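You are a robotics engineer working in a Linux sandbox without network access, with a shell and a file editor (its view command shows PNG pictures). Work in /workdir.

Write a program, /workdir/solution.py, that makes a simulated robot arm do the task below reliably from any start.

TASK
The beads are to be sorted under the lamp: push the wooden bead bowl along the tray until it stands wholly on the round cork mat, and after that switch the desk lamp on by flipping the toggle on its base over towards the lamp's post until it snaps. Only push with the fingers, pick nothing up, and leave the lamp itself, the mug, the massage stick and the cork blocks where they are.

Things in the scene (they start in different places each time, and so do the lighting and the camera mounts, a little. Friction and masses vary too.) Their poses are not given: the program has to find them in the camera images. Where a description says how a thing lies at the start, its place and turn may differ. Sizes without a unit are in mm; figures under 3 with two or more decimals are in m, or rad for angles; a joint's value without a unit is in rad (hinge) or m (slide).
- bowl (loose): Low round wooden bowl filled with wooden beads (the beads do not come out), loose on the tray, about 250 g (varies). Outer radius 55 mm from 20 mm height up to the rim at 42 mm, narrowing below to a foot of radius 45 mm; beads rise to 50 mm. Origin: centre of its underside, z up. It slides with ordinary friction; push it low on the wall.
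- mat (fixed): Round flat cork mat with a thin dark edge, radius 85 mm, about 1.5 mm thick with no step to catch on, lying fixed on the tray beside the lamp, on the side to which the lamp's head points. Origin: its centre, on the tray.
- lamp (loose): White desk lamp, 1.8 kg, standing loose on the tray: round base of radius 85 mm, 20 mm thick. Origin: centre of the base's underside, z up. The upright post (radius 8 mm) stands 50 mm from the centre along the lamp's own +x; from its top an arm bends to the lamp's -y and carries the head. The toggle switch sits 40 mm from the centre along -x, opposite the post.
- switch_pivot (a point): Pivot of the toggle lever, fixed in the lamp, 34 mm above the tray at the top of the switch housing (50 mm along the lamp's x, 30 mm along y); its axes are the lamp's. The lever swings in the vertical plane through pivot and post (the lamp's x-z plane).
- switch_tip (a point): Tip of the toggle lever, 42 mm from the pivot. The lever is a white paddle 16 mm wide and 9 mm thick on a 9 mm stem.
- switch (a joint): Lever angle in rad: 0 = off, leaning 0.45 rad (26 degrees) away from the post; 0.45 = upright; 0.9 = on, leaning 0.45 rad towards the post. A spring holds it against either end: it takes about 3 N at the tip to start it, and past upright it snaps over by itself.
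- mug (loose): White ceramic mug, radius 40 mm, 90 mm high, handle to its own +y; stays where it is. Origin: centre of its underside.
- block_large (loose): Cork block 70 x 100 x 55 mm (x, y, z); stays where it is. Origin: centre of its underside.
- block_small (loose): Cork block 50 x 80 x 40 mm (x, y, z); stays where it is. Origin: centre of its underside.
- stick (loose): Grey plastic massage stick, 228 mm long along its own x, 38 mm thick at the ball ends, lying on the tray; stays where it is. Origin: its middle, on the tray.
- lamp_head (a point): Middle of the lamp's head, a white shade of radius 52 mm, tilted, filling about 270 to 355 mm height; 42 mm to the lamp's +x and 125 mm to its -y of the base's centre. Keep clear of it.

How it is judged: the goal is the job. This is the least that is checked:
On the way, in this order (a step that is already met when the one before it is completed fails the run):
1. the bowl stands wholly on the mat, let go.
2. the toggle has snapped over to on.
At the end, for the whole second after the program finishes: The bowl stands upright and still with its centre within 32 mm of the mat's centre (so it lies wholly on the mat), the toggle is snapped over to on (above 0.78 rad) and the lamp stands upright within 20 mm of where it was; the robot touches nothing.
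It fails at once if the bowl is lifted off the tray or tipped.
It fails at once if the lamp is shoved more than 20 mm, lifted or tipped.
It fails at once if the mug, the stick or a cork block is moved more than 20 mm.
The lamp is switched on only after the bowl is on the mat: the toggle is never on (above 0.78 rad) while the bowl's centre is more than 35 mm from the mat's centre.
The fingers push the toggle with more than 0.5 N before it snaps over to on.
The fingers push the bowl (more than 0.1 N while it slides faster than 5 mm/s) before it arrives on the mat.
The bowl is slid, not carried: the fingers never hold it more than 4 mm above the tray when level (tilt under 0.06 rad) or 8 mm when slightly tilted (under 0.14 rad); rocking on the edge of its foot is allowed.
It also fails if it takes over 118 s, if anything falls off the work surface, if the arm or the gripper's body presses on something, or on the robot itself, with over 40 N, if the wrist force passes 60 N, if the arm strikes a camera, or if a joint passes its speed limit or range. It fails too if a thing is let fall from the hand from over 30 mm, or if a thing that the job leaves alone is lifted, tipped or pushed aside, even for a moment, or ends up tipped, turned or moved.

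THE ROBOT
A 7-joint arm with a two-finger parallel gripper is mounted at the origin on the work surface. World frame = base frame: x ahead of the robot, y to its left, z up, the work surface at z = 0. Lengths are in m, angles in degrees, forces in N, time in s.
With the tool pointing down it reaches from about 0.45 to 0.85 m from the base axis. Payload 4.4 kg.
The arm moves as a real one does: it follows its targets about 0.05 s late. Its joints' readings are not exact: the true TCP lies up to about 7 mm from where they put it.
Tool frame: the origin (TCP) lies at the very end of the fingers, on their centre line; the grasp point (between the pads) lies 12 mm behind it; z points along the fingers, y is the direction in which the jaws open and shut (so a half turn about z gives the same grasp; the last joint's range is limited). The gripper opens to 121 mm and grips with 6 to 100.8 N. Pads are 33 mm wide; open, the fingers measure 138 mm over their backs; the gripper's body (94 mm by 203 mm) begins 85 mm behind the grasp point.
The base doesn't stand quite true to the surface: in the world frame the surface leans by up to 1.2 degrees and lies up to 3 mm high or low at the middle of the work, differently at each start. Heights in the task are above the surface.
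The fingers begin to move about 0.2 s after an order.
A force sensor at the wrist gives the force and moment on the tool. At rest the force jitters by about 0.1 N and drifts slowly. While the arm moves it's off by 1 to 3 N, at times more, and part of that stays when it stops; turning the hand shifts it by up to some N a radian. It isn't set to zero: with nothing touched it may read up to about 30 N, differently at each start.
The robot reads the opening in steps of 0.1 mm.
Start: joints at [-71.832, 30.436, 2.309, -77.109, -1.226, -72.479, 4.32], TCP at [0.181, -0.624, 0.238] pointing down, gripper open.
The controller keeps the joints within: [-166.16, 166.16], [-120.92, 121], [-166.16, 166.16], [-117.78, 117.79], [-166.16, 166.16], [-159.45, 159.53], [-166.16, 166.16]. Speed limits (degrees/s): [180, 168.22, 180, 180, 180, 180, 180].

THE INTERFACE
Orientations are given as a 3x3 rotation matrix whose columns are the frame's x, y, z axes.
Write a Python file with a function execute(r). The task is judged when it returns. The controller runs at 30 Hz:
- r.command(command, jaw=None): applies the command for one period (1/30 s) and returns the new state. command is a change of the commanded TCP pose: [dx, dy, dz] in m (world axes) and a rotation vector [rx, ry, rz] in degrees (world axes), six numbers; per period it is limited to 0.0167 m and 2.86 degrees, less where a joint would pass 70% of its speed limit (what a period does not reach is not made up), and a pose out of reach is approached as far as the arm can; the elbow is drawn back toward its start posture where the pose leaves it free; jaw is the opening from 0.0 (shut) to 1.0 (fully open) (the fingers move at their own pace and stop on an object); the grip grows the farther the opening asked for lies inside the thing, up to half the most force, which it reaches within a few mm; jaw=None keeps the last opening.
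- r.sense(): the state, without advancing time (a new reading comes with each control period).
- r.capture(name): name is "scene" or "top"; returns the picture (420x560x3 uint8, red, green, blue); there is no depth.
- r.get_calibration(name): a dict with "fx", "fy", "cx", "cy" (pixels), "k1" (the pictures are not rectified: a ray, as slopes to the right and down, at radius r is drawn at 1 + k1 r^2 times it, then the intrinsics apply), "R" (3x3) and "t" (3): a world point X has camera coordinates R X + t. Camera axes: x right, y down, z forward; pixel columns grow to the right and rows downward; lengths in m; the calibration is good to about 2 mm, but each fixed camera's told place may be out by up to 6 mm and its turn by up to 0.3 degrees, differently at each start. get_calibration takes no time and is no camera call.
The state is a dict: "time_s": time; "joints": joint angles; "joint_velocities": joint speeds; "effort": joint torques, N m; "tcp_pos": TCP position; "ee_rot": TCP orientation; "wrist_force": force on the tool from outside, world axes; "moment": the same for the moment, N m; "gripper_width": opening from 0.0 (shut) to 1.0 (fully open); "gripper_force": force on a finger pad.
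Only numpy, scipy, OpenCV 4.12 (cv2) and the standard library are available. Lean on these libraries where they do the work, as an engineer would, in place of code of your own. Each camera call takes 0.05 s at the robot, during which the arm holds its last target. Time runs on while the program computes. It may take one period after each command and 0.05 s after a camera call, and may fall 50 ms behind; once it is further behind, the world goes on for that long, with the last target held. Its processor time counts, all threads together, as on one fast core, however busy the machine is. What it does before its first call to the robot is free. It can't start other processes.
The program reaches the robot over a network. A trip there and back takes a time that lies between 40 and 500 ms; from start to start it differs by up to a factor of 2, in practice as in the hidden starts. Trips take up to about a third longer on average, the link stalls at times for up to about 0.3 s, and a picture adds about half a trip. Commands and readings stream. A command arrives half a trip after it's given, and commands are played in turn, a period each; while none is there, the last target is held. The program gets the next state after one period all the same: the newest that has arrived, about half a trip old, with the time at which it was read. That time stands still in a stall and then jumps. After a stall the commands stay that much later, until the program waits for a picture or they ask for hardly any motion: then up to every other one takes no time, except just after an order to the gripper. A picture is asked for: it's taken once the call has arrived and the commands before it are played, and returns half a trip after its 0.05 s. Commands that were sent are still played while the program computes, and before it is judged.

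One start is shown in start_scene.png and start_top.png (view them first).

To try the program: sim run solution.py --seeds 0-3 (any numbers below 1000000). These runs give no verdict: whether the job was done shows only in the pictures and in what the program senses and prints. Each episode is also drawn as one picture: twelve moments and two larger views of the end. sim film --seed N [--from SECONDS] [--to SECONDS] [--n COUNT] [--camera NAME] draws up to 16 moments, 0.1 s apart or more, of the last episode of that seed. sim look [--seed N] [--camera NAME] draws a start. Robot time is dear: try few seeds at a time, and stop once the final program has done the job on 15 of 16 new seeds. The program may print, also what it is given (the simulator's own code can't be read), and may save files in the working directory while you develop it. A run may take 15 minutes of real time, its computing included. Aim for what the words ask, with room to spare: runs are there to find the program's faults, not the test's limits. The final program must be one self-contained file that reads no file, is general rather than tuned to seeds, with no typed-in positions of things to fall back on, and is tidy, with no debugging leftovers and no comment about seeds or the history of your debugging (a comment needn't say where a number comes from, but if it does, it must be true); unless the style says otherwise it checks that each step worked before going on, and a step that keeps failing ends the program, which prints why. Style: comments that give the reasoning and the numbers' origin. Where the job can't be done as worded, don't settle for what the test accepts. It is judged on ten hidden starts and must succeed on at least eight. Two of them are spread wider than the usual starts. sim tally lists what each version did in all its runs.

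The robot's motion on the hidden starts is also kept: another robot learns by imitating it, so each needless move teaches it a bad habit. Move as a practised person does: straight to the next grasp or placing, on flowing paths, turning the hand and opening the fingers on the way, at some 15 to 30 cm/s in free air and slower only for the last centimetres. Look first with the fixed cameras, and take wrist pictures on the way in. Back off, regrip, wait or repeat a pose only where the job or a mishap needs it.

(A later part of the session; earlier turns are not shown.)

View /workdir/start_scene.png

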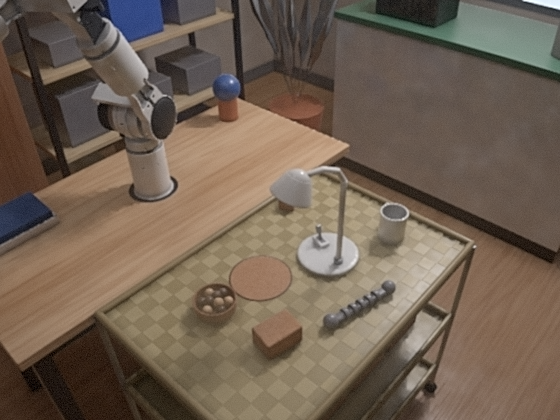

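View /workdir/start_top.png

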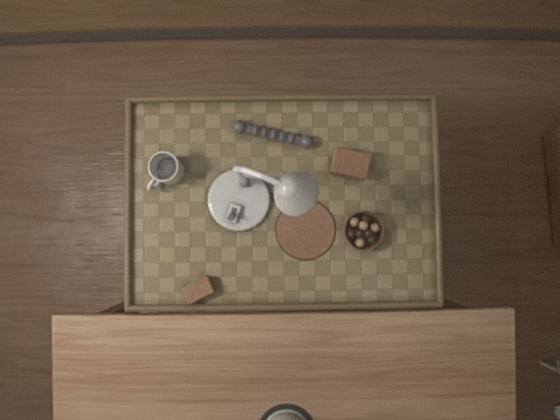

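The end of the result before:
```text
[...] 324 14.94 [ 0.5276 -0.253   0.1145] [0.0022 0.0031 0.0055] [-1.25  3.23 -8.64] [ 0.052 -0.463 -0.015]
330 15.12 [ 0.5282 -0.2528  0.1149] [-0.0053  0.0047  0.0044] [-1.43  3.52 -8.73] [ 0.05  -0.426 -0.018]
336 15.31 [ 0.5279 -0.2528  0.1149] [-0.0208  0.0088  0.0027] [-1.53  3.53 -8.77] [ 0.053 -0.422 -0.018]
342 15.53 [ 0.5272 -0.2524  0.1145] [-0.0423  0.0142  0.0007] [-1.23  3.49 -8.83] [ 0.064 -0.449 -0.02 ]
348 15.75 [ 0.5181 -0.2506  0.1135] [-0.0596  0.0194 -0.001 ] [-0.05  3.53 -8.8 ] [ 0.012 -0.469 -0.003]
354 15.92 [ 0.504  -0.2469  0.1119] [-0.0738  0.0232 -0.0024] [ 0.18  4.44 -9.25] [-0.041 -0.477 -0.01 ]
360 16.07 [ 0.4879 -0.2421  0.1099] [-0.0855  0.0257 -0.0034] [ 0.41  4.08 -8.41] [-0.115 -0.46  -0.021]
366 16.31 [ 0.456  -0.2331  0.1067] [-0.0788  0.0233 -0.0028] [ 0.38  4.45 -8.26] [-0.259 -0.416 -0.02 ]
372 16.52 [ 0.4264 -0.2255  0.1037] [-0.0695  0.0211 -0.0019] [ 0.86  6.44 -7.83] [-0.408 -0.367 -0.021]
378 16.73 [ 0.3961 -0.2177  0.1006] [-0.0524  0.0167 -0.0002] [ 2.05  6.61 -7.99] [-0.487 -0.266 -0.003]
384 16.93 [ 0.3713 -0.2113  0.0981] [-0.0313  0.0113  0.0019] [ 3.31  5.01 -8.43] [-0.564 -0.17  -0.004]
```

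```bash
cd /workdir; cat > dev/kin2.py <<'E'
import numpy as np,pickle,cv2
from scipy.spatial.transform import Rotation as Ro
np.set_printoptions(precision=3,suppress=True,linewidth=160)
log,pics,a,b=pickle.load(open('dev/probe.pkl','rb'))
AX=np.array([[0,0,1],[0,1,0],[0,0,1],[0,-1,0],[0,0,1],[0,-1,0],[0,0,1.]])
OF=np.array([[0,0,.287],[0,.0827,0],[0,0,.521],[0,-.0703,0],[0,0,.4001],[0,-.0504,0],[0,0,.3758]])
def fk(q):
    M=np.eye(3);p=np.zeros(3);Ms=[];ps=[]
    for i in range(7):
        p=p+M@OF[i]; M=M@Ro.from_rotvec(AX[i]*q[i]).as_matrix(); Ms.append(M);ps.append(p)
    return np.array(ps),np.array(Ms)
def jac(q):
    ps,Ms=fk(q); ax=np.einsum('ijk,ik->ij',Ms,AX)
    return np.r_[np.cross(ax,ps[-1]-ps).T,ax.T]
if __name__=='__main__':
  Q=np.radians([s['joints'] for s in log]);t=np.array([s['time_s'] for s in log]);V=np.radians([s['joint_velocities'] for s in log]);q0=Q[0]
  for i in range(0,len(Q),8):
    n=np.linalg.svd(jac(Q[i]))[2][-1]; n*=np.sign(n[2])
    print(i,round(t[i],2),np.degrees(Q[i]).round(1),'n.dq0 %.3f  n.v %.4f'%(n@(q0-Q[i]),n@V[i]), np.linalg.norm(fk(Q[i])[0][-1]-log[i]['tcp_pos']).round(4))
  rows=[]
  def proj(c,X):
    x=X@c['R'].T+c['t'];u=x[:,:2]/x[:,2:];u=u*(1+c['k1']*(u**2).sum(1,keepdims=True));return u*c['fx']+[c['cx'],c['cy']],c['fx']/x[:,2]
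  for tp,sc,st in pics:
    ps,Ms=fk(np.radians(st['joints']));T=st['ee_rot'];p=st['tcp_pos'];col=[]
    for im,c,(y0,y1,x0,x1) in((tp,a,(180,420,250,480)),(sc,b,(40,300,50,280))):
        m=cv2.resize(im[y0:y1,x0:x1,::-1],None,fx=4,fy=4,interpolation=cv2.INTER_CUBIC)
        def L(X,colr,dots=False):
            u=(proj(c,np.array(X))[0]-[x0,y0]+.5)*4-.5
            if dots:
                for v in u: cv2.circle(m,tuple(v.astype(int)),2,colr,-1)
            else: cv2.polylines(m,[u.astype(np.int32)],False,colr,1)
        L(ps,(0,0,255))
        L([ps[5]+Ms[5][:,1]*k*.02 for k in range(-3,9)],(0,255,0),True)
        L([p-T[:,2]*k*.02 for k in range(0,20)],(0,255,0),True)
        for z in(-.097,-.217):
            L([p+T@[x,y,z] for x,y in[(.03,.1015),(.03,-.1015),(-.03,-.1015),(-.03,.1015),(.03,.1015)]],(255,0,0))
        g=st['gripper_width']*.0605
        for s in(1,-1): L([p+T@[x,s*g,z] for x,z in[(.0165,-.09),(.0165,0),(-.0165,0),(-.0165,-.09)]],(0,255,255))
        L([p+T@[-.064,y,z] for y,z in[(.015,-.097),(-.015,-.097),(-.015,-.13),(.015,-.13),(.015,-.097)]],(255,0,255))
        col.append(m)
    rows.append(np.vstack(col))
  cv2.imwrite('dev/z.png',np.hstack(rows[:2]));cv2.imwrite('dev/z2.png',np.hstack(rows[2:]))
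E
python3 dev/kin2.py
```

View /workdir/dev/z.png

View /workdir/dev/z2.png

```text
0 0.0 [-71.8  30.5   2.3 -77.1  -1.2 -72.5   4.3] n.dq0 0.000  n.v -0.0005 0.0001
8 0.06 [-71.8  30.5   2.3 -77.1  -1.2 -72.5   4.3] n.dq0 0.000  n.v 0.0003 0.0001
16 0.36 [-71.8  30.4   2.3 -77.2  -1.2 -72.4   4.3] n.dq0 0.000  n.v 0.0027 0.0001
24 0.61 [-69.9  29.3   2.3 -79.8  -1.2 -70.9   4.8] n.dq0 0.001  n.v -0.0048 0.0001
32 0.85 [-66.   27.4   2.7 -84.3  -1.3 -68.3   6. ] n.dq0 0.006  n.v -0.0183 0.0001
40 1.13 [-59.7  25.3   3.4 -90.   -1.6 -64.7   8.4] n.dq0 0.018  n.v -0.0349 0.0001
48 1.39 [-52.8  24.1   4.6 -94.3  -2.1 -61.6  11.6] n.dq0 0.035  n.v -0.0542 0.0001
56 1.71 [-44.3  24.1   6.1 -97.2  -2.9 -58.8  16. ] n.dq0 0.056  n.v -0.0738 0.0001
64 1.92 [-39.4  24.9   7.  -97.6  -3.5 -57.6  18.5] n.dq0 0.068  n.v -0.0809 0.0001
72 3.59 [-31.8  27.2   6.6 -96.5  -3.6 -56.5  21.1] n.dq0 0.111  n.v 0.0020 0.0001
80 3.79 [-31.8  27.2   6.6 -96.5  -3.6 -56.5  21.1] n.dq0 0.111  n.v 0.0015 0.0001
88 4.11 [-31.7  27.2   6.6 -96.5  -3.6 -56.5  20.9] n.dq0 0.113  n.v -0.0024 0.0001
96 4.41 [-32.1  27.    7.6 -97.6  -4.2 -55.6  12.8] n.dq0 0.140  n.v -0.0824 0.0001
104 4.59 [-33.2  26.6   9.8 -99.5  -5.3 -54.3   1.9] n.dq0 0.164  n.v -0.1017 0.0001
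112 4.93 [ -35.6   25.9   14.5 -103.8   -8.   -51.3  -23.1] n.dq0 0.223  n.v -0.1530 0.0001
120 5.2 [ -37.1   25.6   17.7 -106.9   -9.9  -49.1  -41.9] n.dq0 0.281  n.v -0.1847 0.0001
128 6.98 [ -35.9   25.7   16.9 -108.5   -9.8  -47.2  -58.1] n.dq0 0.408  n.v -0.0006 0.0001
136 7.16 [ -35.9   25.7   16.9 -108.5   -9.8  -47.2  -58.1] n.dq0 0.408  n.v 0.0005 0.0001
144 7.53 [ -35.7   25.6   15.4 -108.3   -7.2  -46.6  -58.2] n.dq0 0.441  n.v -0.1879 0.0001
152 7.81 [ -37.6   25.1   13.4 -108.8    0.7  -44.   -56.8] n.dq0 0.471  n.v -0.1425 0.0001
160 8.05 [ -41.1   24.1   12.2 -110.9   11.1  -40.   -55.1] n.dq0 0.482  n.v -0.1281 0.0001
168 8.32 [ -44.8   23.    11.4 -114.2   23.1  -35.4  -54.8] n.dq0 0.490  n.v -0.2792 0.0001
176 8.62 [ -40.8   23.5   -1.6 -117.4   50.9  -33.   -65.3] n.dq0 0.730  n.v -2.8747 0.0001
184 8.83 [ -24.7   29.8  -28.  -117.6   76.   -42.6  -77.4] n.dq0 1.074  n.v -3.3578 0.0001
192 10.52 [  -4.5   65.3  -77.5 -117.8  104.   -90.2  -77.2] n.dq0 1.540  n.v 0.0009 0.0001
200 10.81 [  -4.5   65.3  -77.5 -117.8  104.   -90.2  -77.2] n.dq0 1.540  n.v -0.0002 0.0001
208 11.01 [  -4.5   65.3  -77.5 -117.7  103.9  -90.2  -77.1] n.dq0 1.543  n.v 0.0593 0.0001
216 11.34 [  -2.    65.4  -79.4 -110.5   95.6  -88.1  -74.5] n.dq0 1.714  n.v 0.0692 0.0001
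224 11.59 [   1.    66.4  -80.9 -100.7   84.6  -87.   -71.5] n.dq0 1.905  n.v 0.5952 0.0001
232 11.88 [  4.4  65.5 -77.  -89.2  68.3 -84.1 -67.7] n.dq0 2.003  n.v 0.6875 0.0001
240 12.14 [  6.7  65.2 -72.1 -82.1  55.4 -83.1 -65.2] n.dq0 1.986  n.v 0.6649 0.0001
248 12.32 [  7.5  64.4 -68.5 -79.6  48.7 -82.2 -63.6] n.dq0 1.938  n.v 0.6327 0.0001
256 12.68 [  7.1  60.3 -61.3 -79.6  41.2 -78.9 -59.2] n.dq0 1.813  n.v 0.5695 0.0001
264 12.92 [  6.2  57.4 -56.7 -80.2  37.1 -76.8 -56.2] n.dq0 1.728  n.v 0.5230 0.0001
272 13.17 [  5.1  55.2 -52.4 -80.2  33.4 -75.5 -53.1] n.dq0 1.649  n.v 0.4842 0.0001
280 13.38 [  4.   53.6 -48.7 -79.9  30.4 -74.6 -50.4] n.dq0 1.578  n.v 0.4517 0.0001
288 13.75 [  2.   51.4 -42.9 -79.3  25.7 -73.5 -46.2] n.dq0 1.465  n.v 0.4010 0.0001
296 13.99 [  0.7  50.1 -39.3 -79.   22.9 -73.1 -43.7] n.dq0 1.395  n.v 0.3700 0.0001
304 14.28 [ -0.9  49.  -35.5 -78.5  19.9 -72.9 -41. ] n.dq0 1.316  n.v 0.3355 0.0001
312 14.52 [ -2.2  48.1 -32.3 -78.1  17.5 -72.8 -38.9] n.dq0 1.251  n.v 0.3087 0.0001
320 14.81 [ -3.7  47.3 -29.  -77.6  15.1 -72.8 -36.6] n.dq0 1.181  n.v 0.2827 0.0001
328 15.08 [ -4.9  46.6 -26.2 -77.4  13.  -72.8 -34.9] n.dq0 1.122  n.v 0.2548 0.0001
336 15.31 [ -5.9  45.8 -24.  -77.9  11.4 -72.4 -33.7] n.dq0 1.076  n.v 0.2362 0.0001
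344 15.62 [ -7.2  44.9 -21.7 -78.7  10.  -72.2 -31.2] n.dq0 1.021  n.v 0.1848 0.0001
352 15.85 [ -8.7  44.2 -21.  -80.   10.9 -72.8 -26. ] n.dq0 0.982  n.v 0.2085 0.0001
360 16.07 [-10.6  43.4 -20.9 -82.2  13.4 -73.4 -18.9] n.dq0 0.945  n.v 0.2279 0.0001
368 16.38 [-14.1  41.5 -21.7 -87.3  18.5 -73.2  -7.2] n.dq0 0.890  n.v 0.2316 0.0001
376 16.67 [-17.9  39.1 -22.8 -93.7  23.8 -71.4   3.2] n.dq0 0.831  n.v 0.2459 0.0001
384 16.93 [-21.5  36.8 -23.7 -99.7  28.1 -68.9  10.9] n.dq0 0.772  n.v 0.2478 0.0001
```

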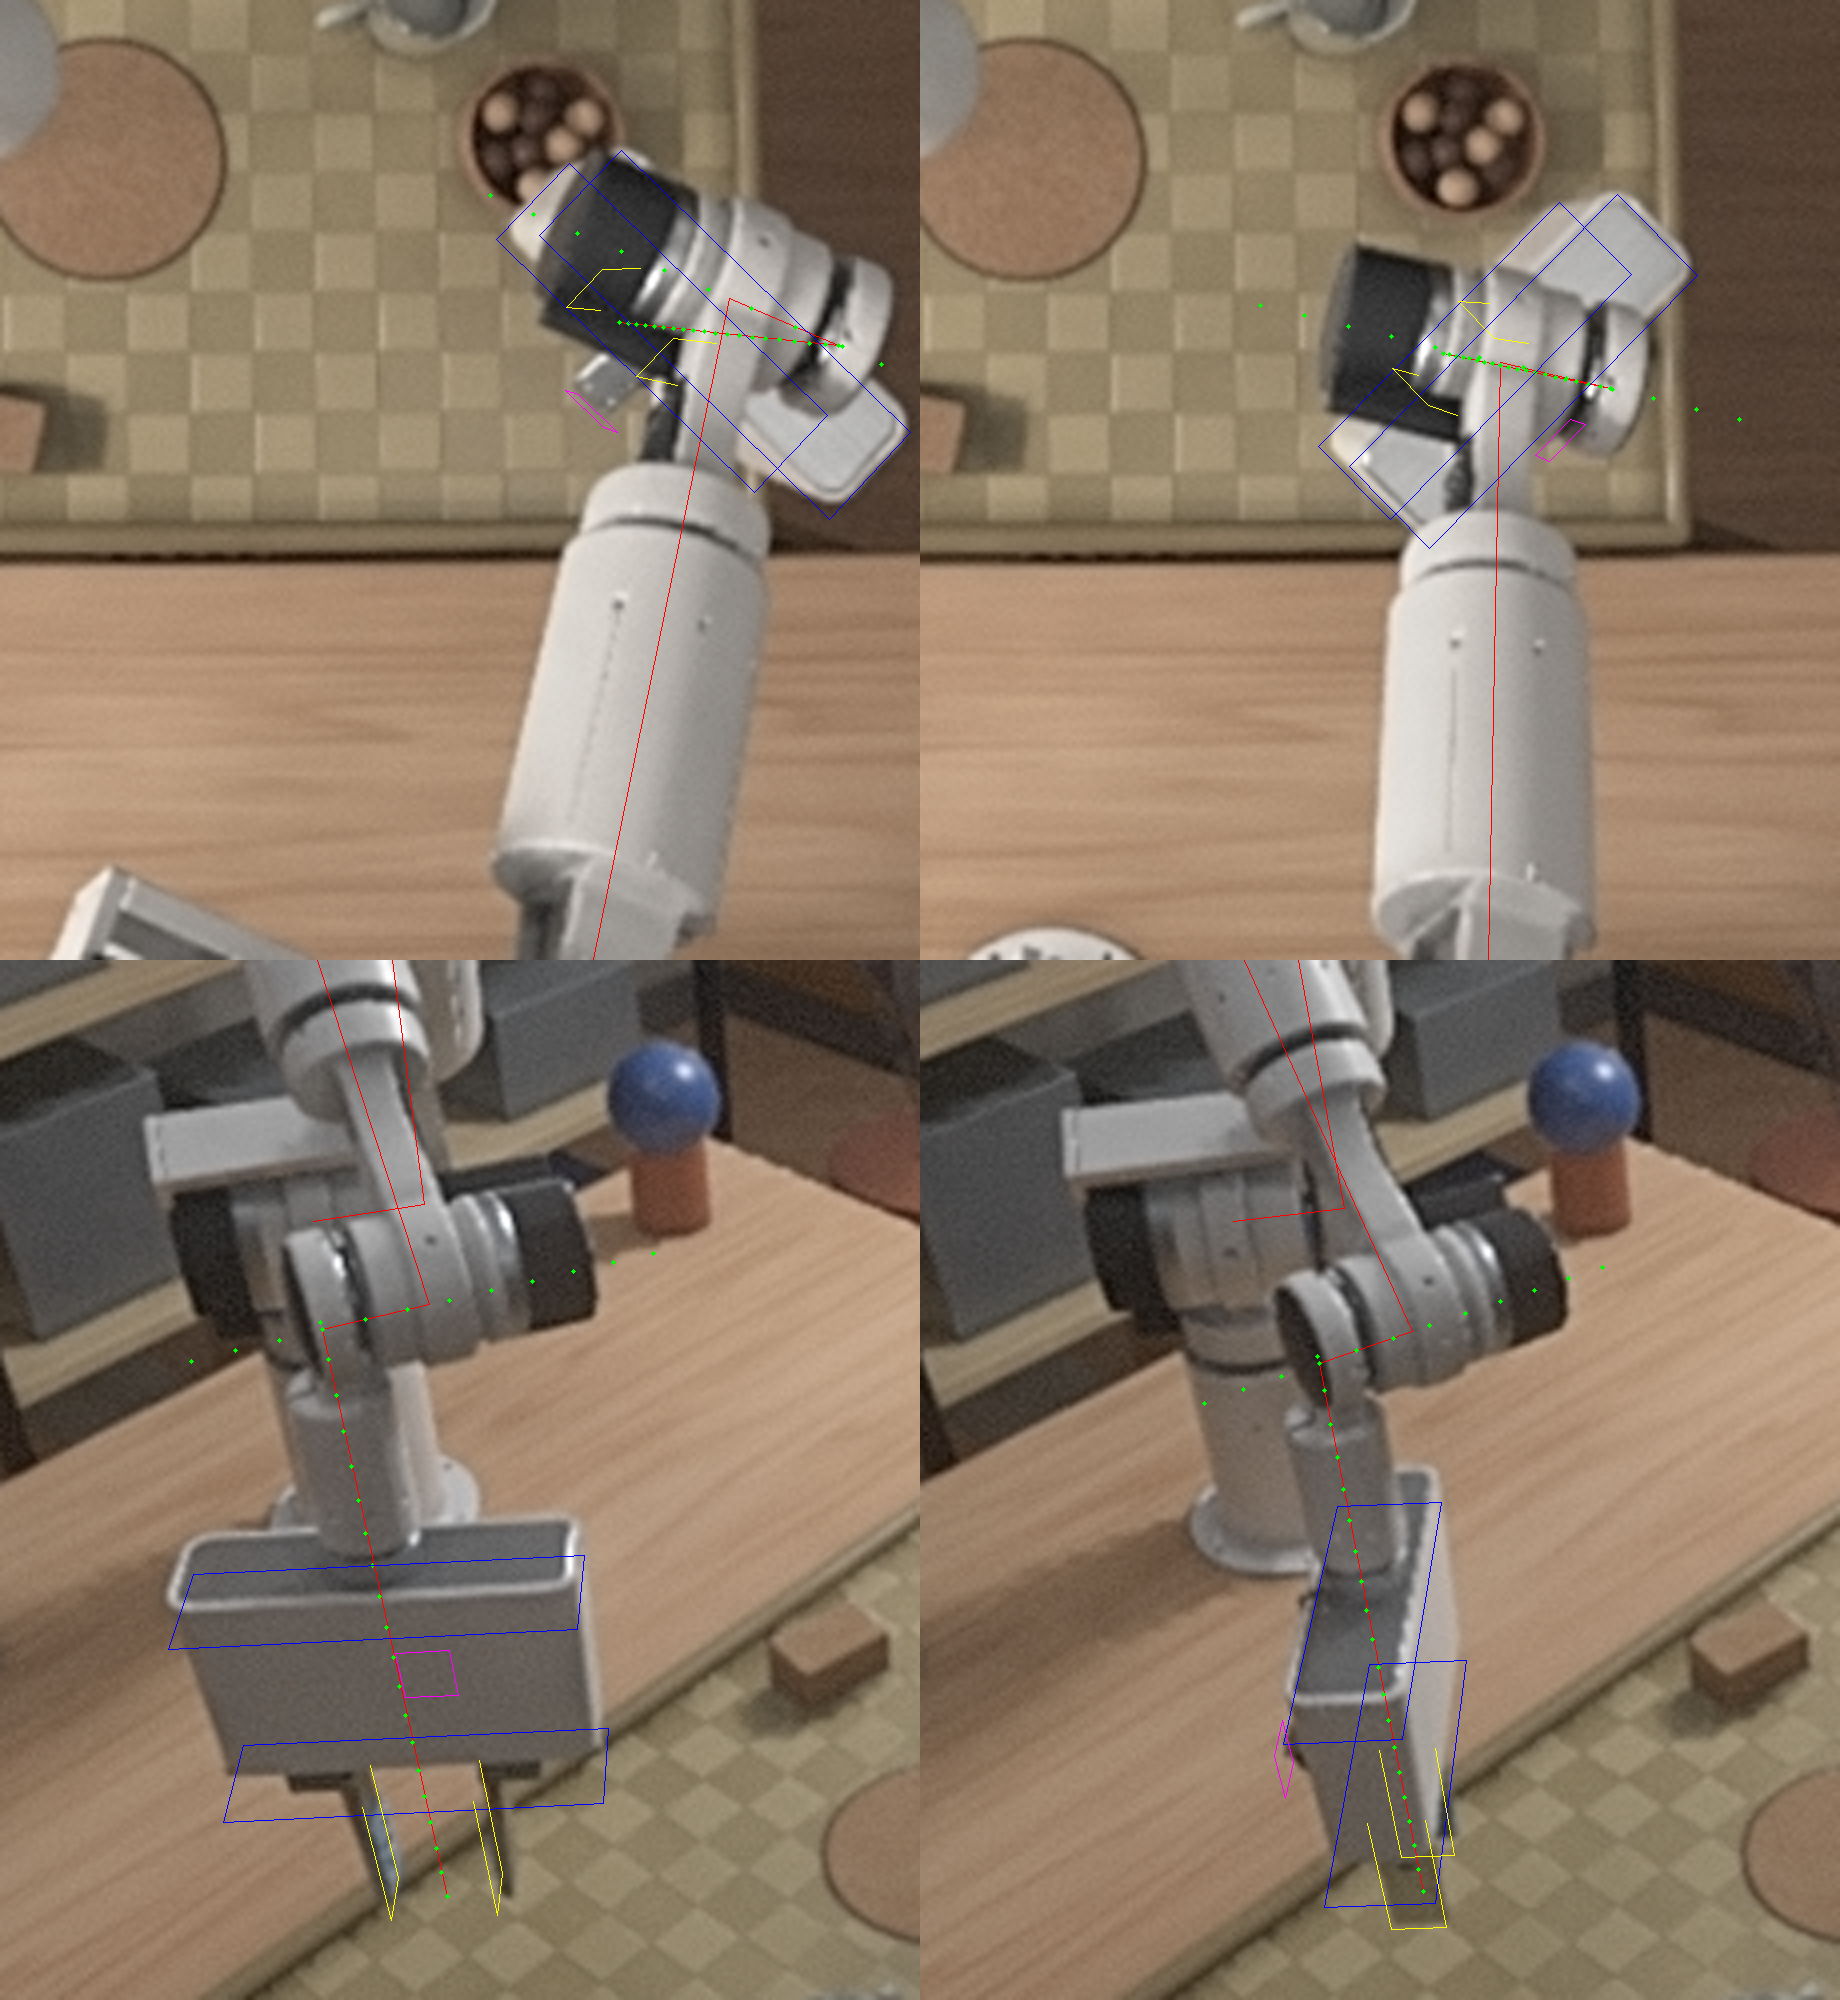

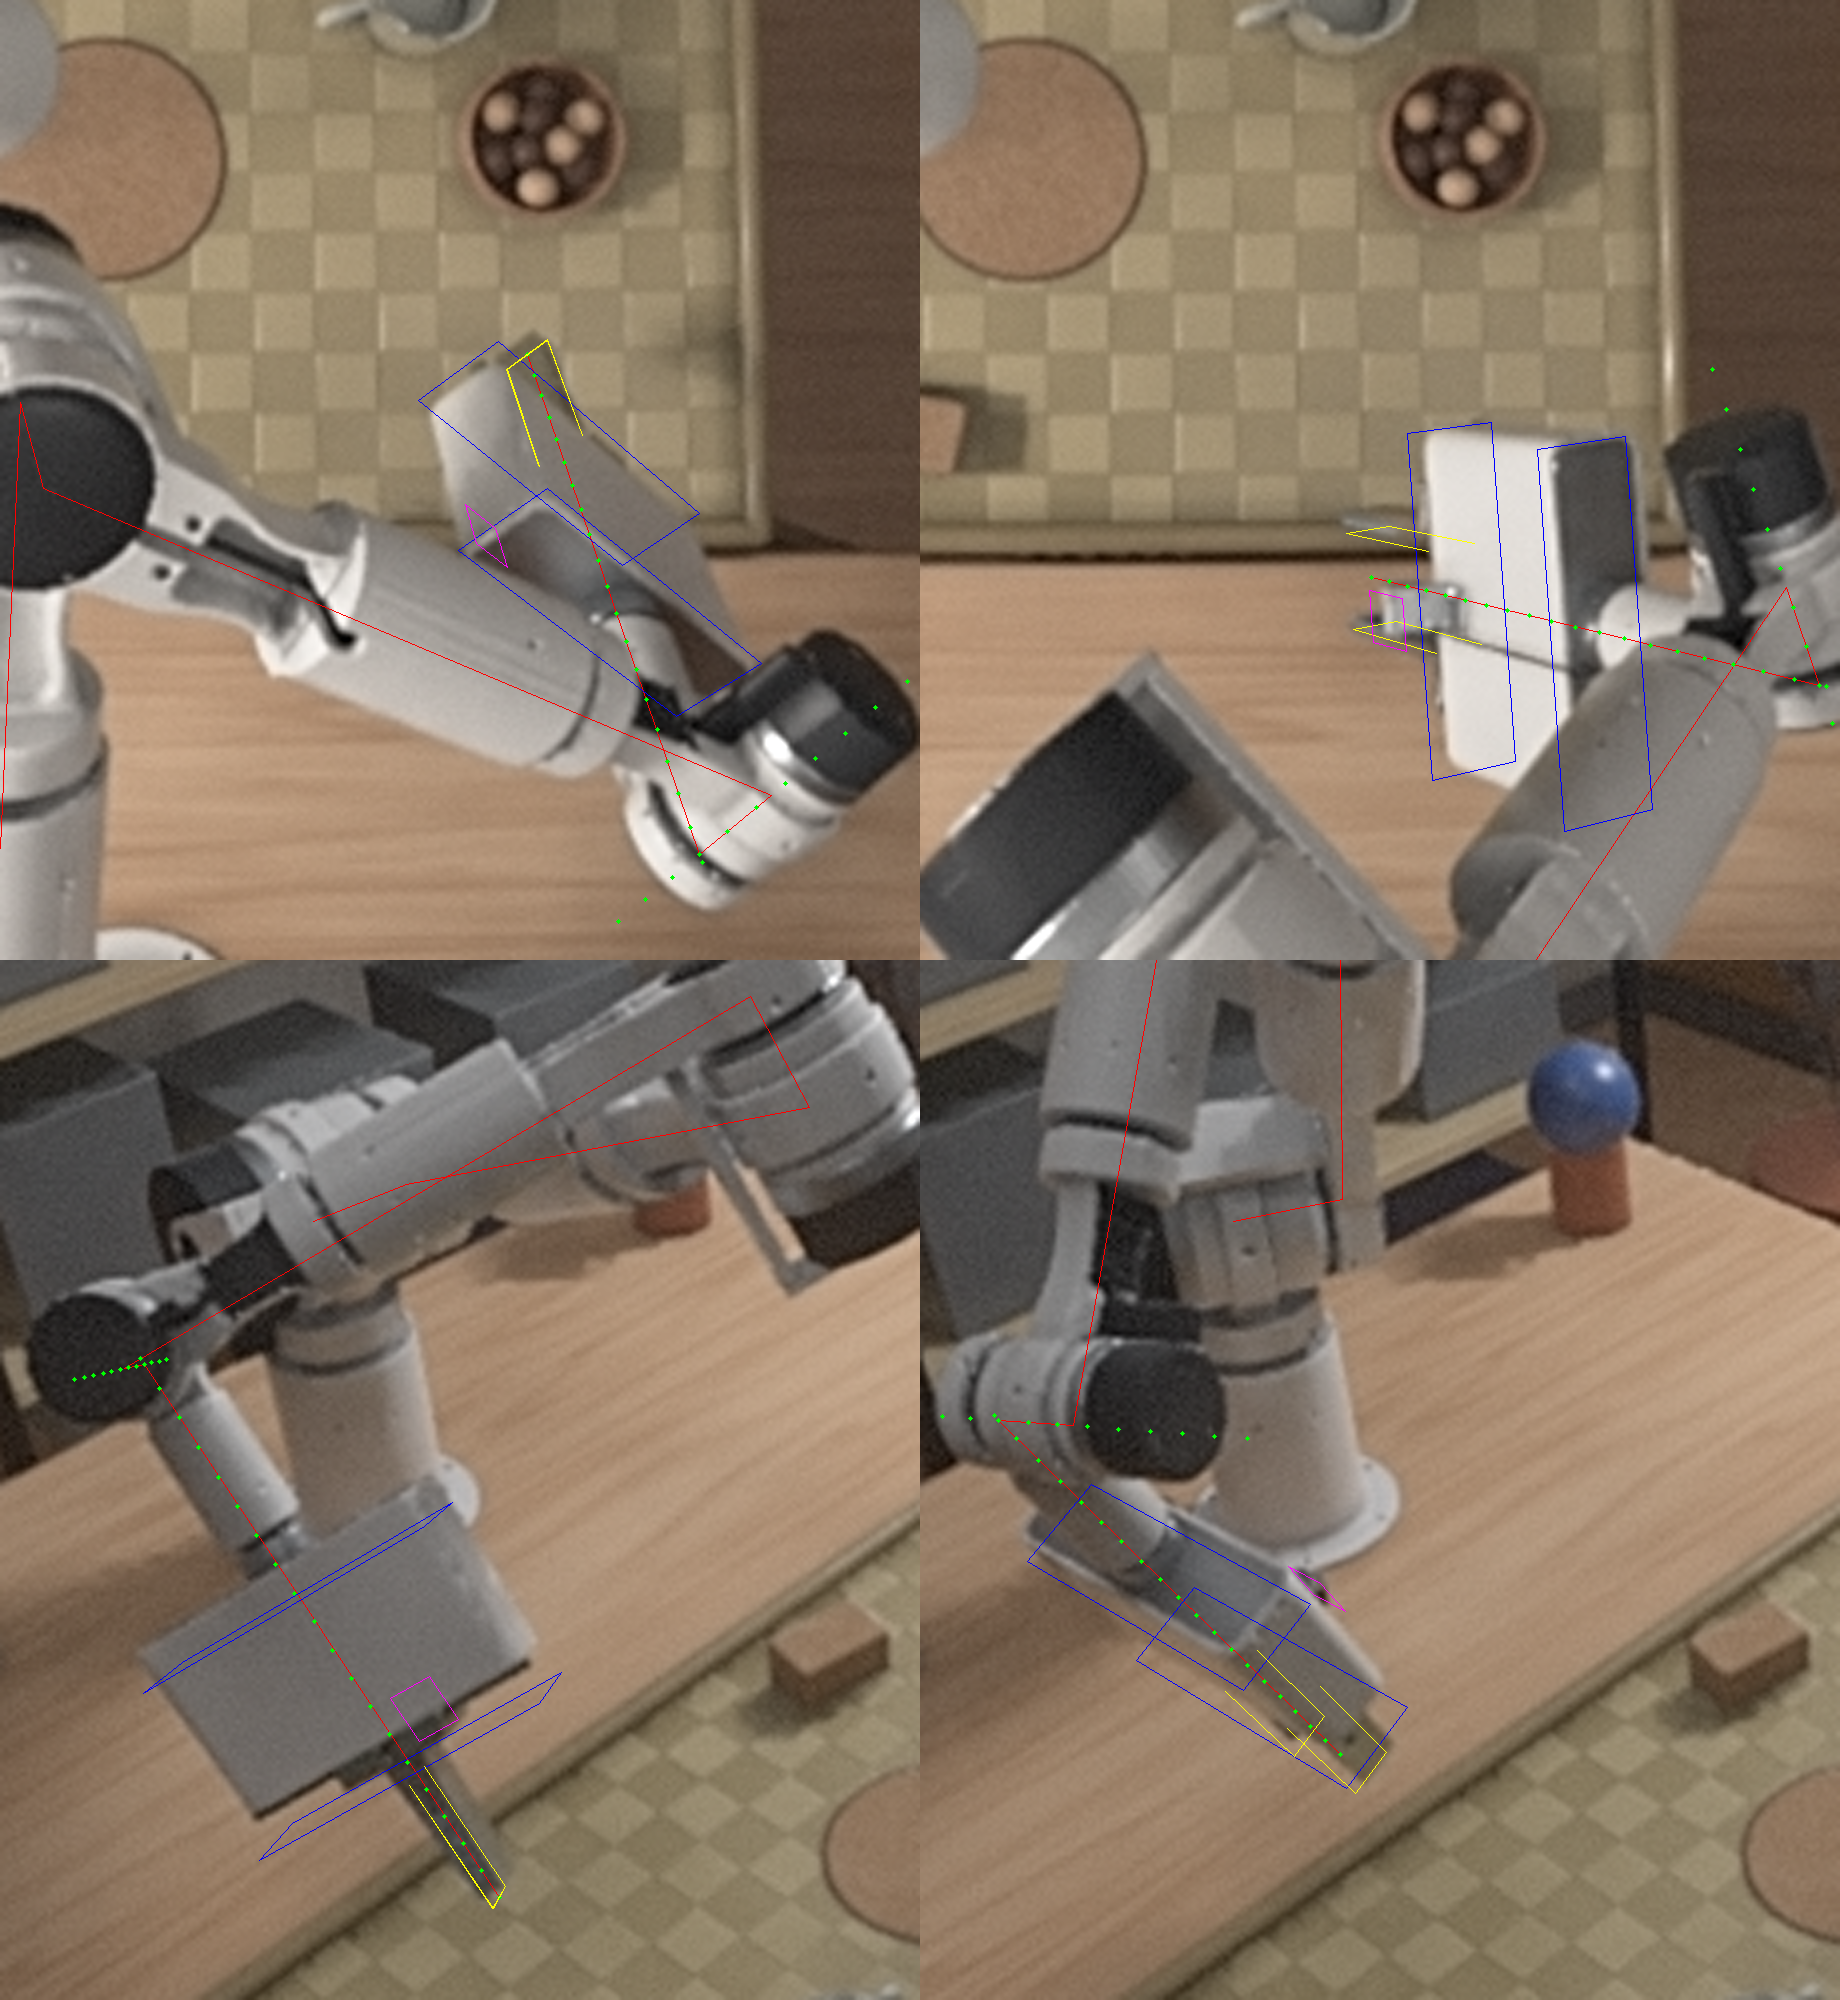

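```bash
cd /workdir; cat > dev/v1.py <<'E'
import numpy as np,pickle,cv2
def proj(c,X):
    x=X@c['R'].T+c['t'];u=x[...,:2]/x[...,2:];u=u*(1+c['k1']*(u**2).sum(-1,keepdims=True));return u*c['fx']+[c['cx'],c['cy']]
xs=np.arange(1.05,.25,-.0025);ys=np.arange(.55,-.55,-.0025)
rows=[]
for s in (0,7,14):
  d=pickle.load(open(f'dev/data/s{s}.pkl','rb'))
  print(-d['top_cal']['R'].T@d['top_cal']['t'],-d['scene_cal']['R'].T@d['scene_cal']['t'])
  for n in('top','scene'):
    G=np.stack(np.broadcast_arrays(xs[:,None],ys[None],0.),-1);u=proj(d[n+'_cal'],G).astype(np.float32)
    m=cv2.remap(d[n],u[...,0],u[...,1],cv2.INTER_LINEAR)
    L=np.log(cv2.GaussianBlur(m.astype(np.float32),(0,0),.8)+4);L-=np.median(L[80:250,80:350].reshape(-1,3),0)
    f=lambda a:np.repeat(np.clip(a,0,255).astype(np.uint8)[...,None],3,2)
    rows.append(np.hstack([m[...,::-1],f((L[...,0]-L[...,1])*400+100),f((L[...,2]-L[...,1])*400+100),f(L[...,1]*128+128)]))
cv2.imwrite('dev/z.png',np.vstack(rows))
d=pickle.load(open(f'dev/data/s2.pkl','rb'))
cv2.imwrite('dev/z2.png',np.hstack([cv2.resize(d['top'][160:310,210:360,::-1],None,fx=6,fy=6,interpolation=cv2.INTER_CUBIC),cv2.resize(d['scene'][135:285,230:380,::-1],None,fx=6,fy=6,interpolation=cv2.INTER_CUBIC)]))
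E
python3 dev/v1.py
```

View /workdir/dev/z.png

View /workdir/dev/z2.png

```text
[ 0.53369547 -0.00675226  1.33490207] [ 1.23363933 -0.72366561  1.00784043]
[ 0.49999288 -0.01246818  1.33748491] [ 1.21841191 -0.74537241  0.96931652]
[0.53441744 0.02835044 1.35005023] [ 1.24283704 -0.71518476  1.00396965]
```

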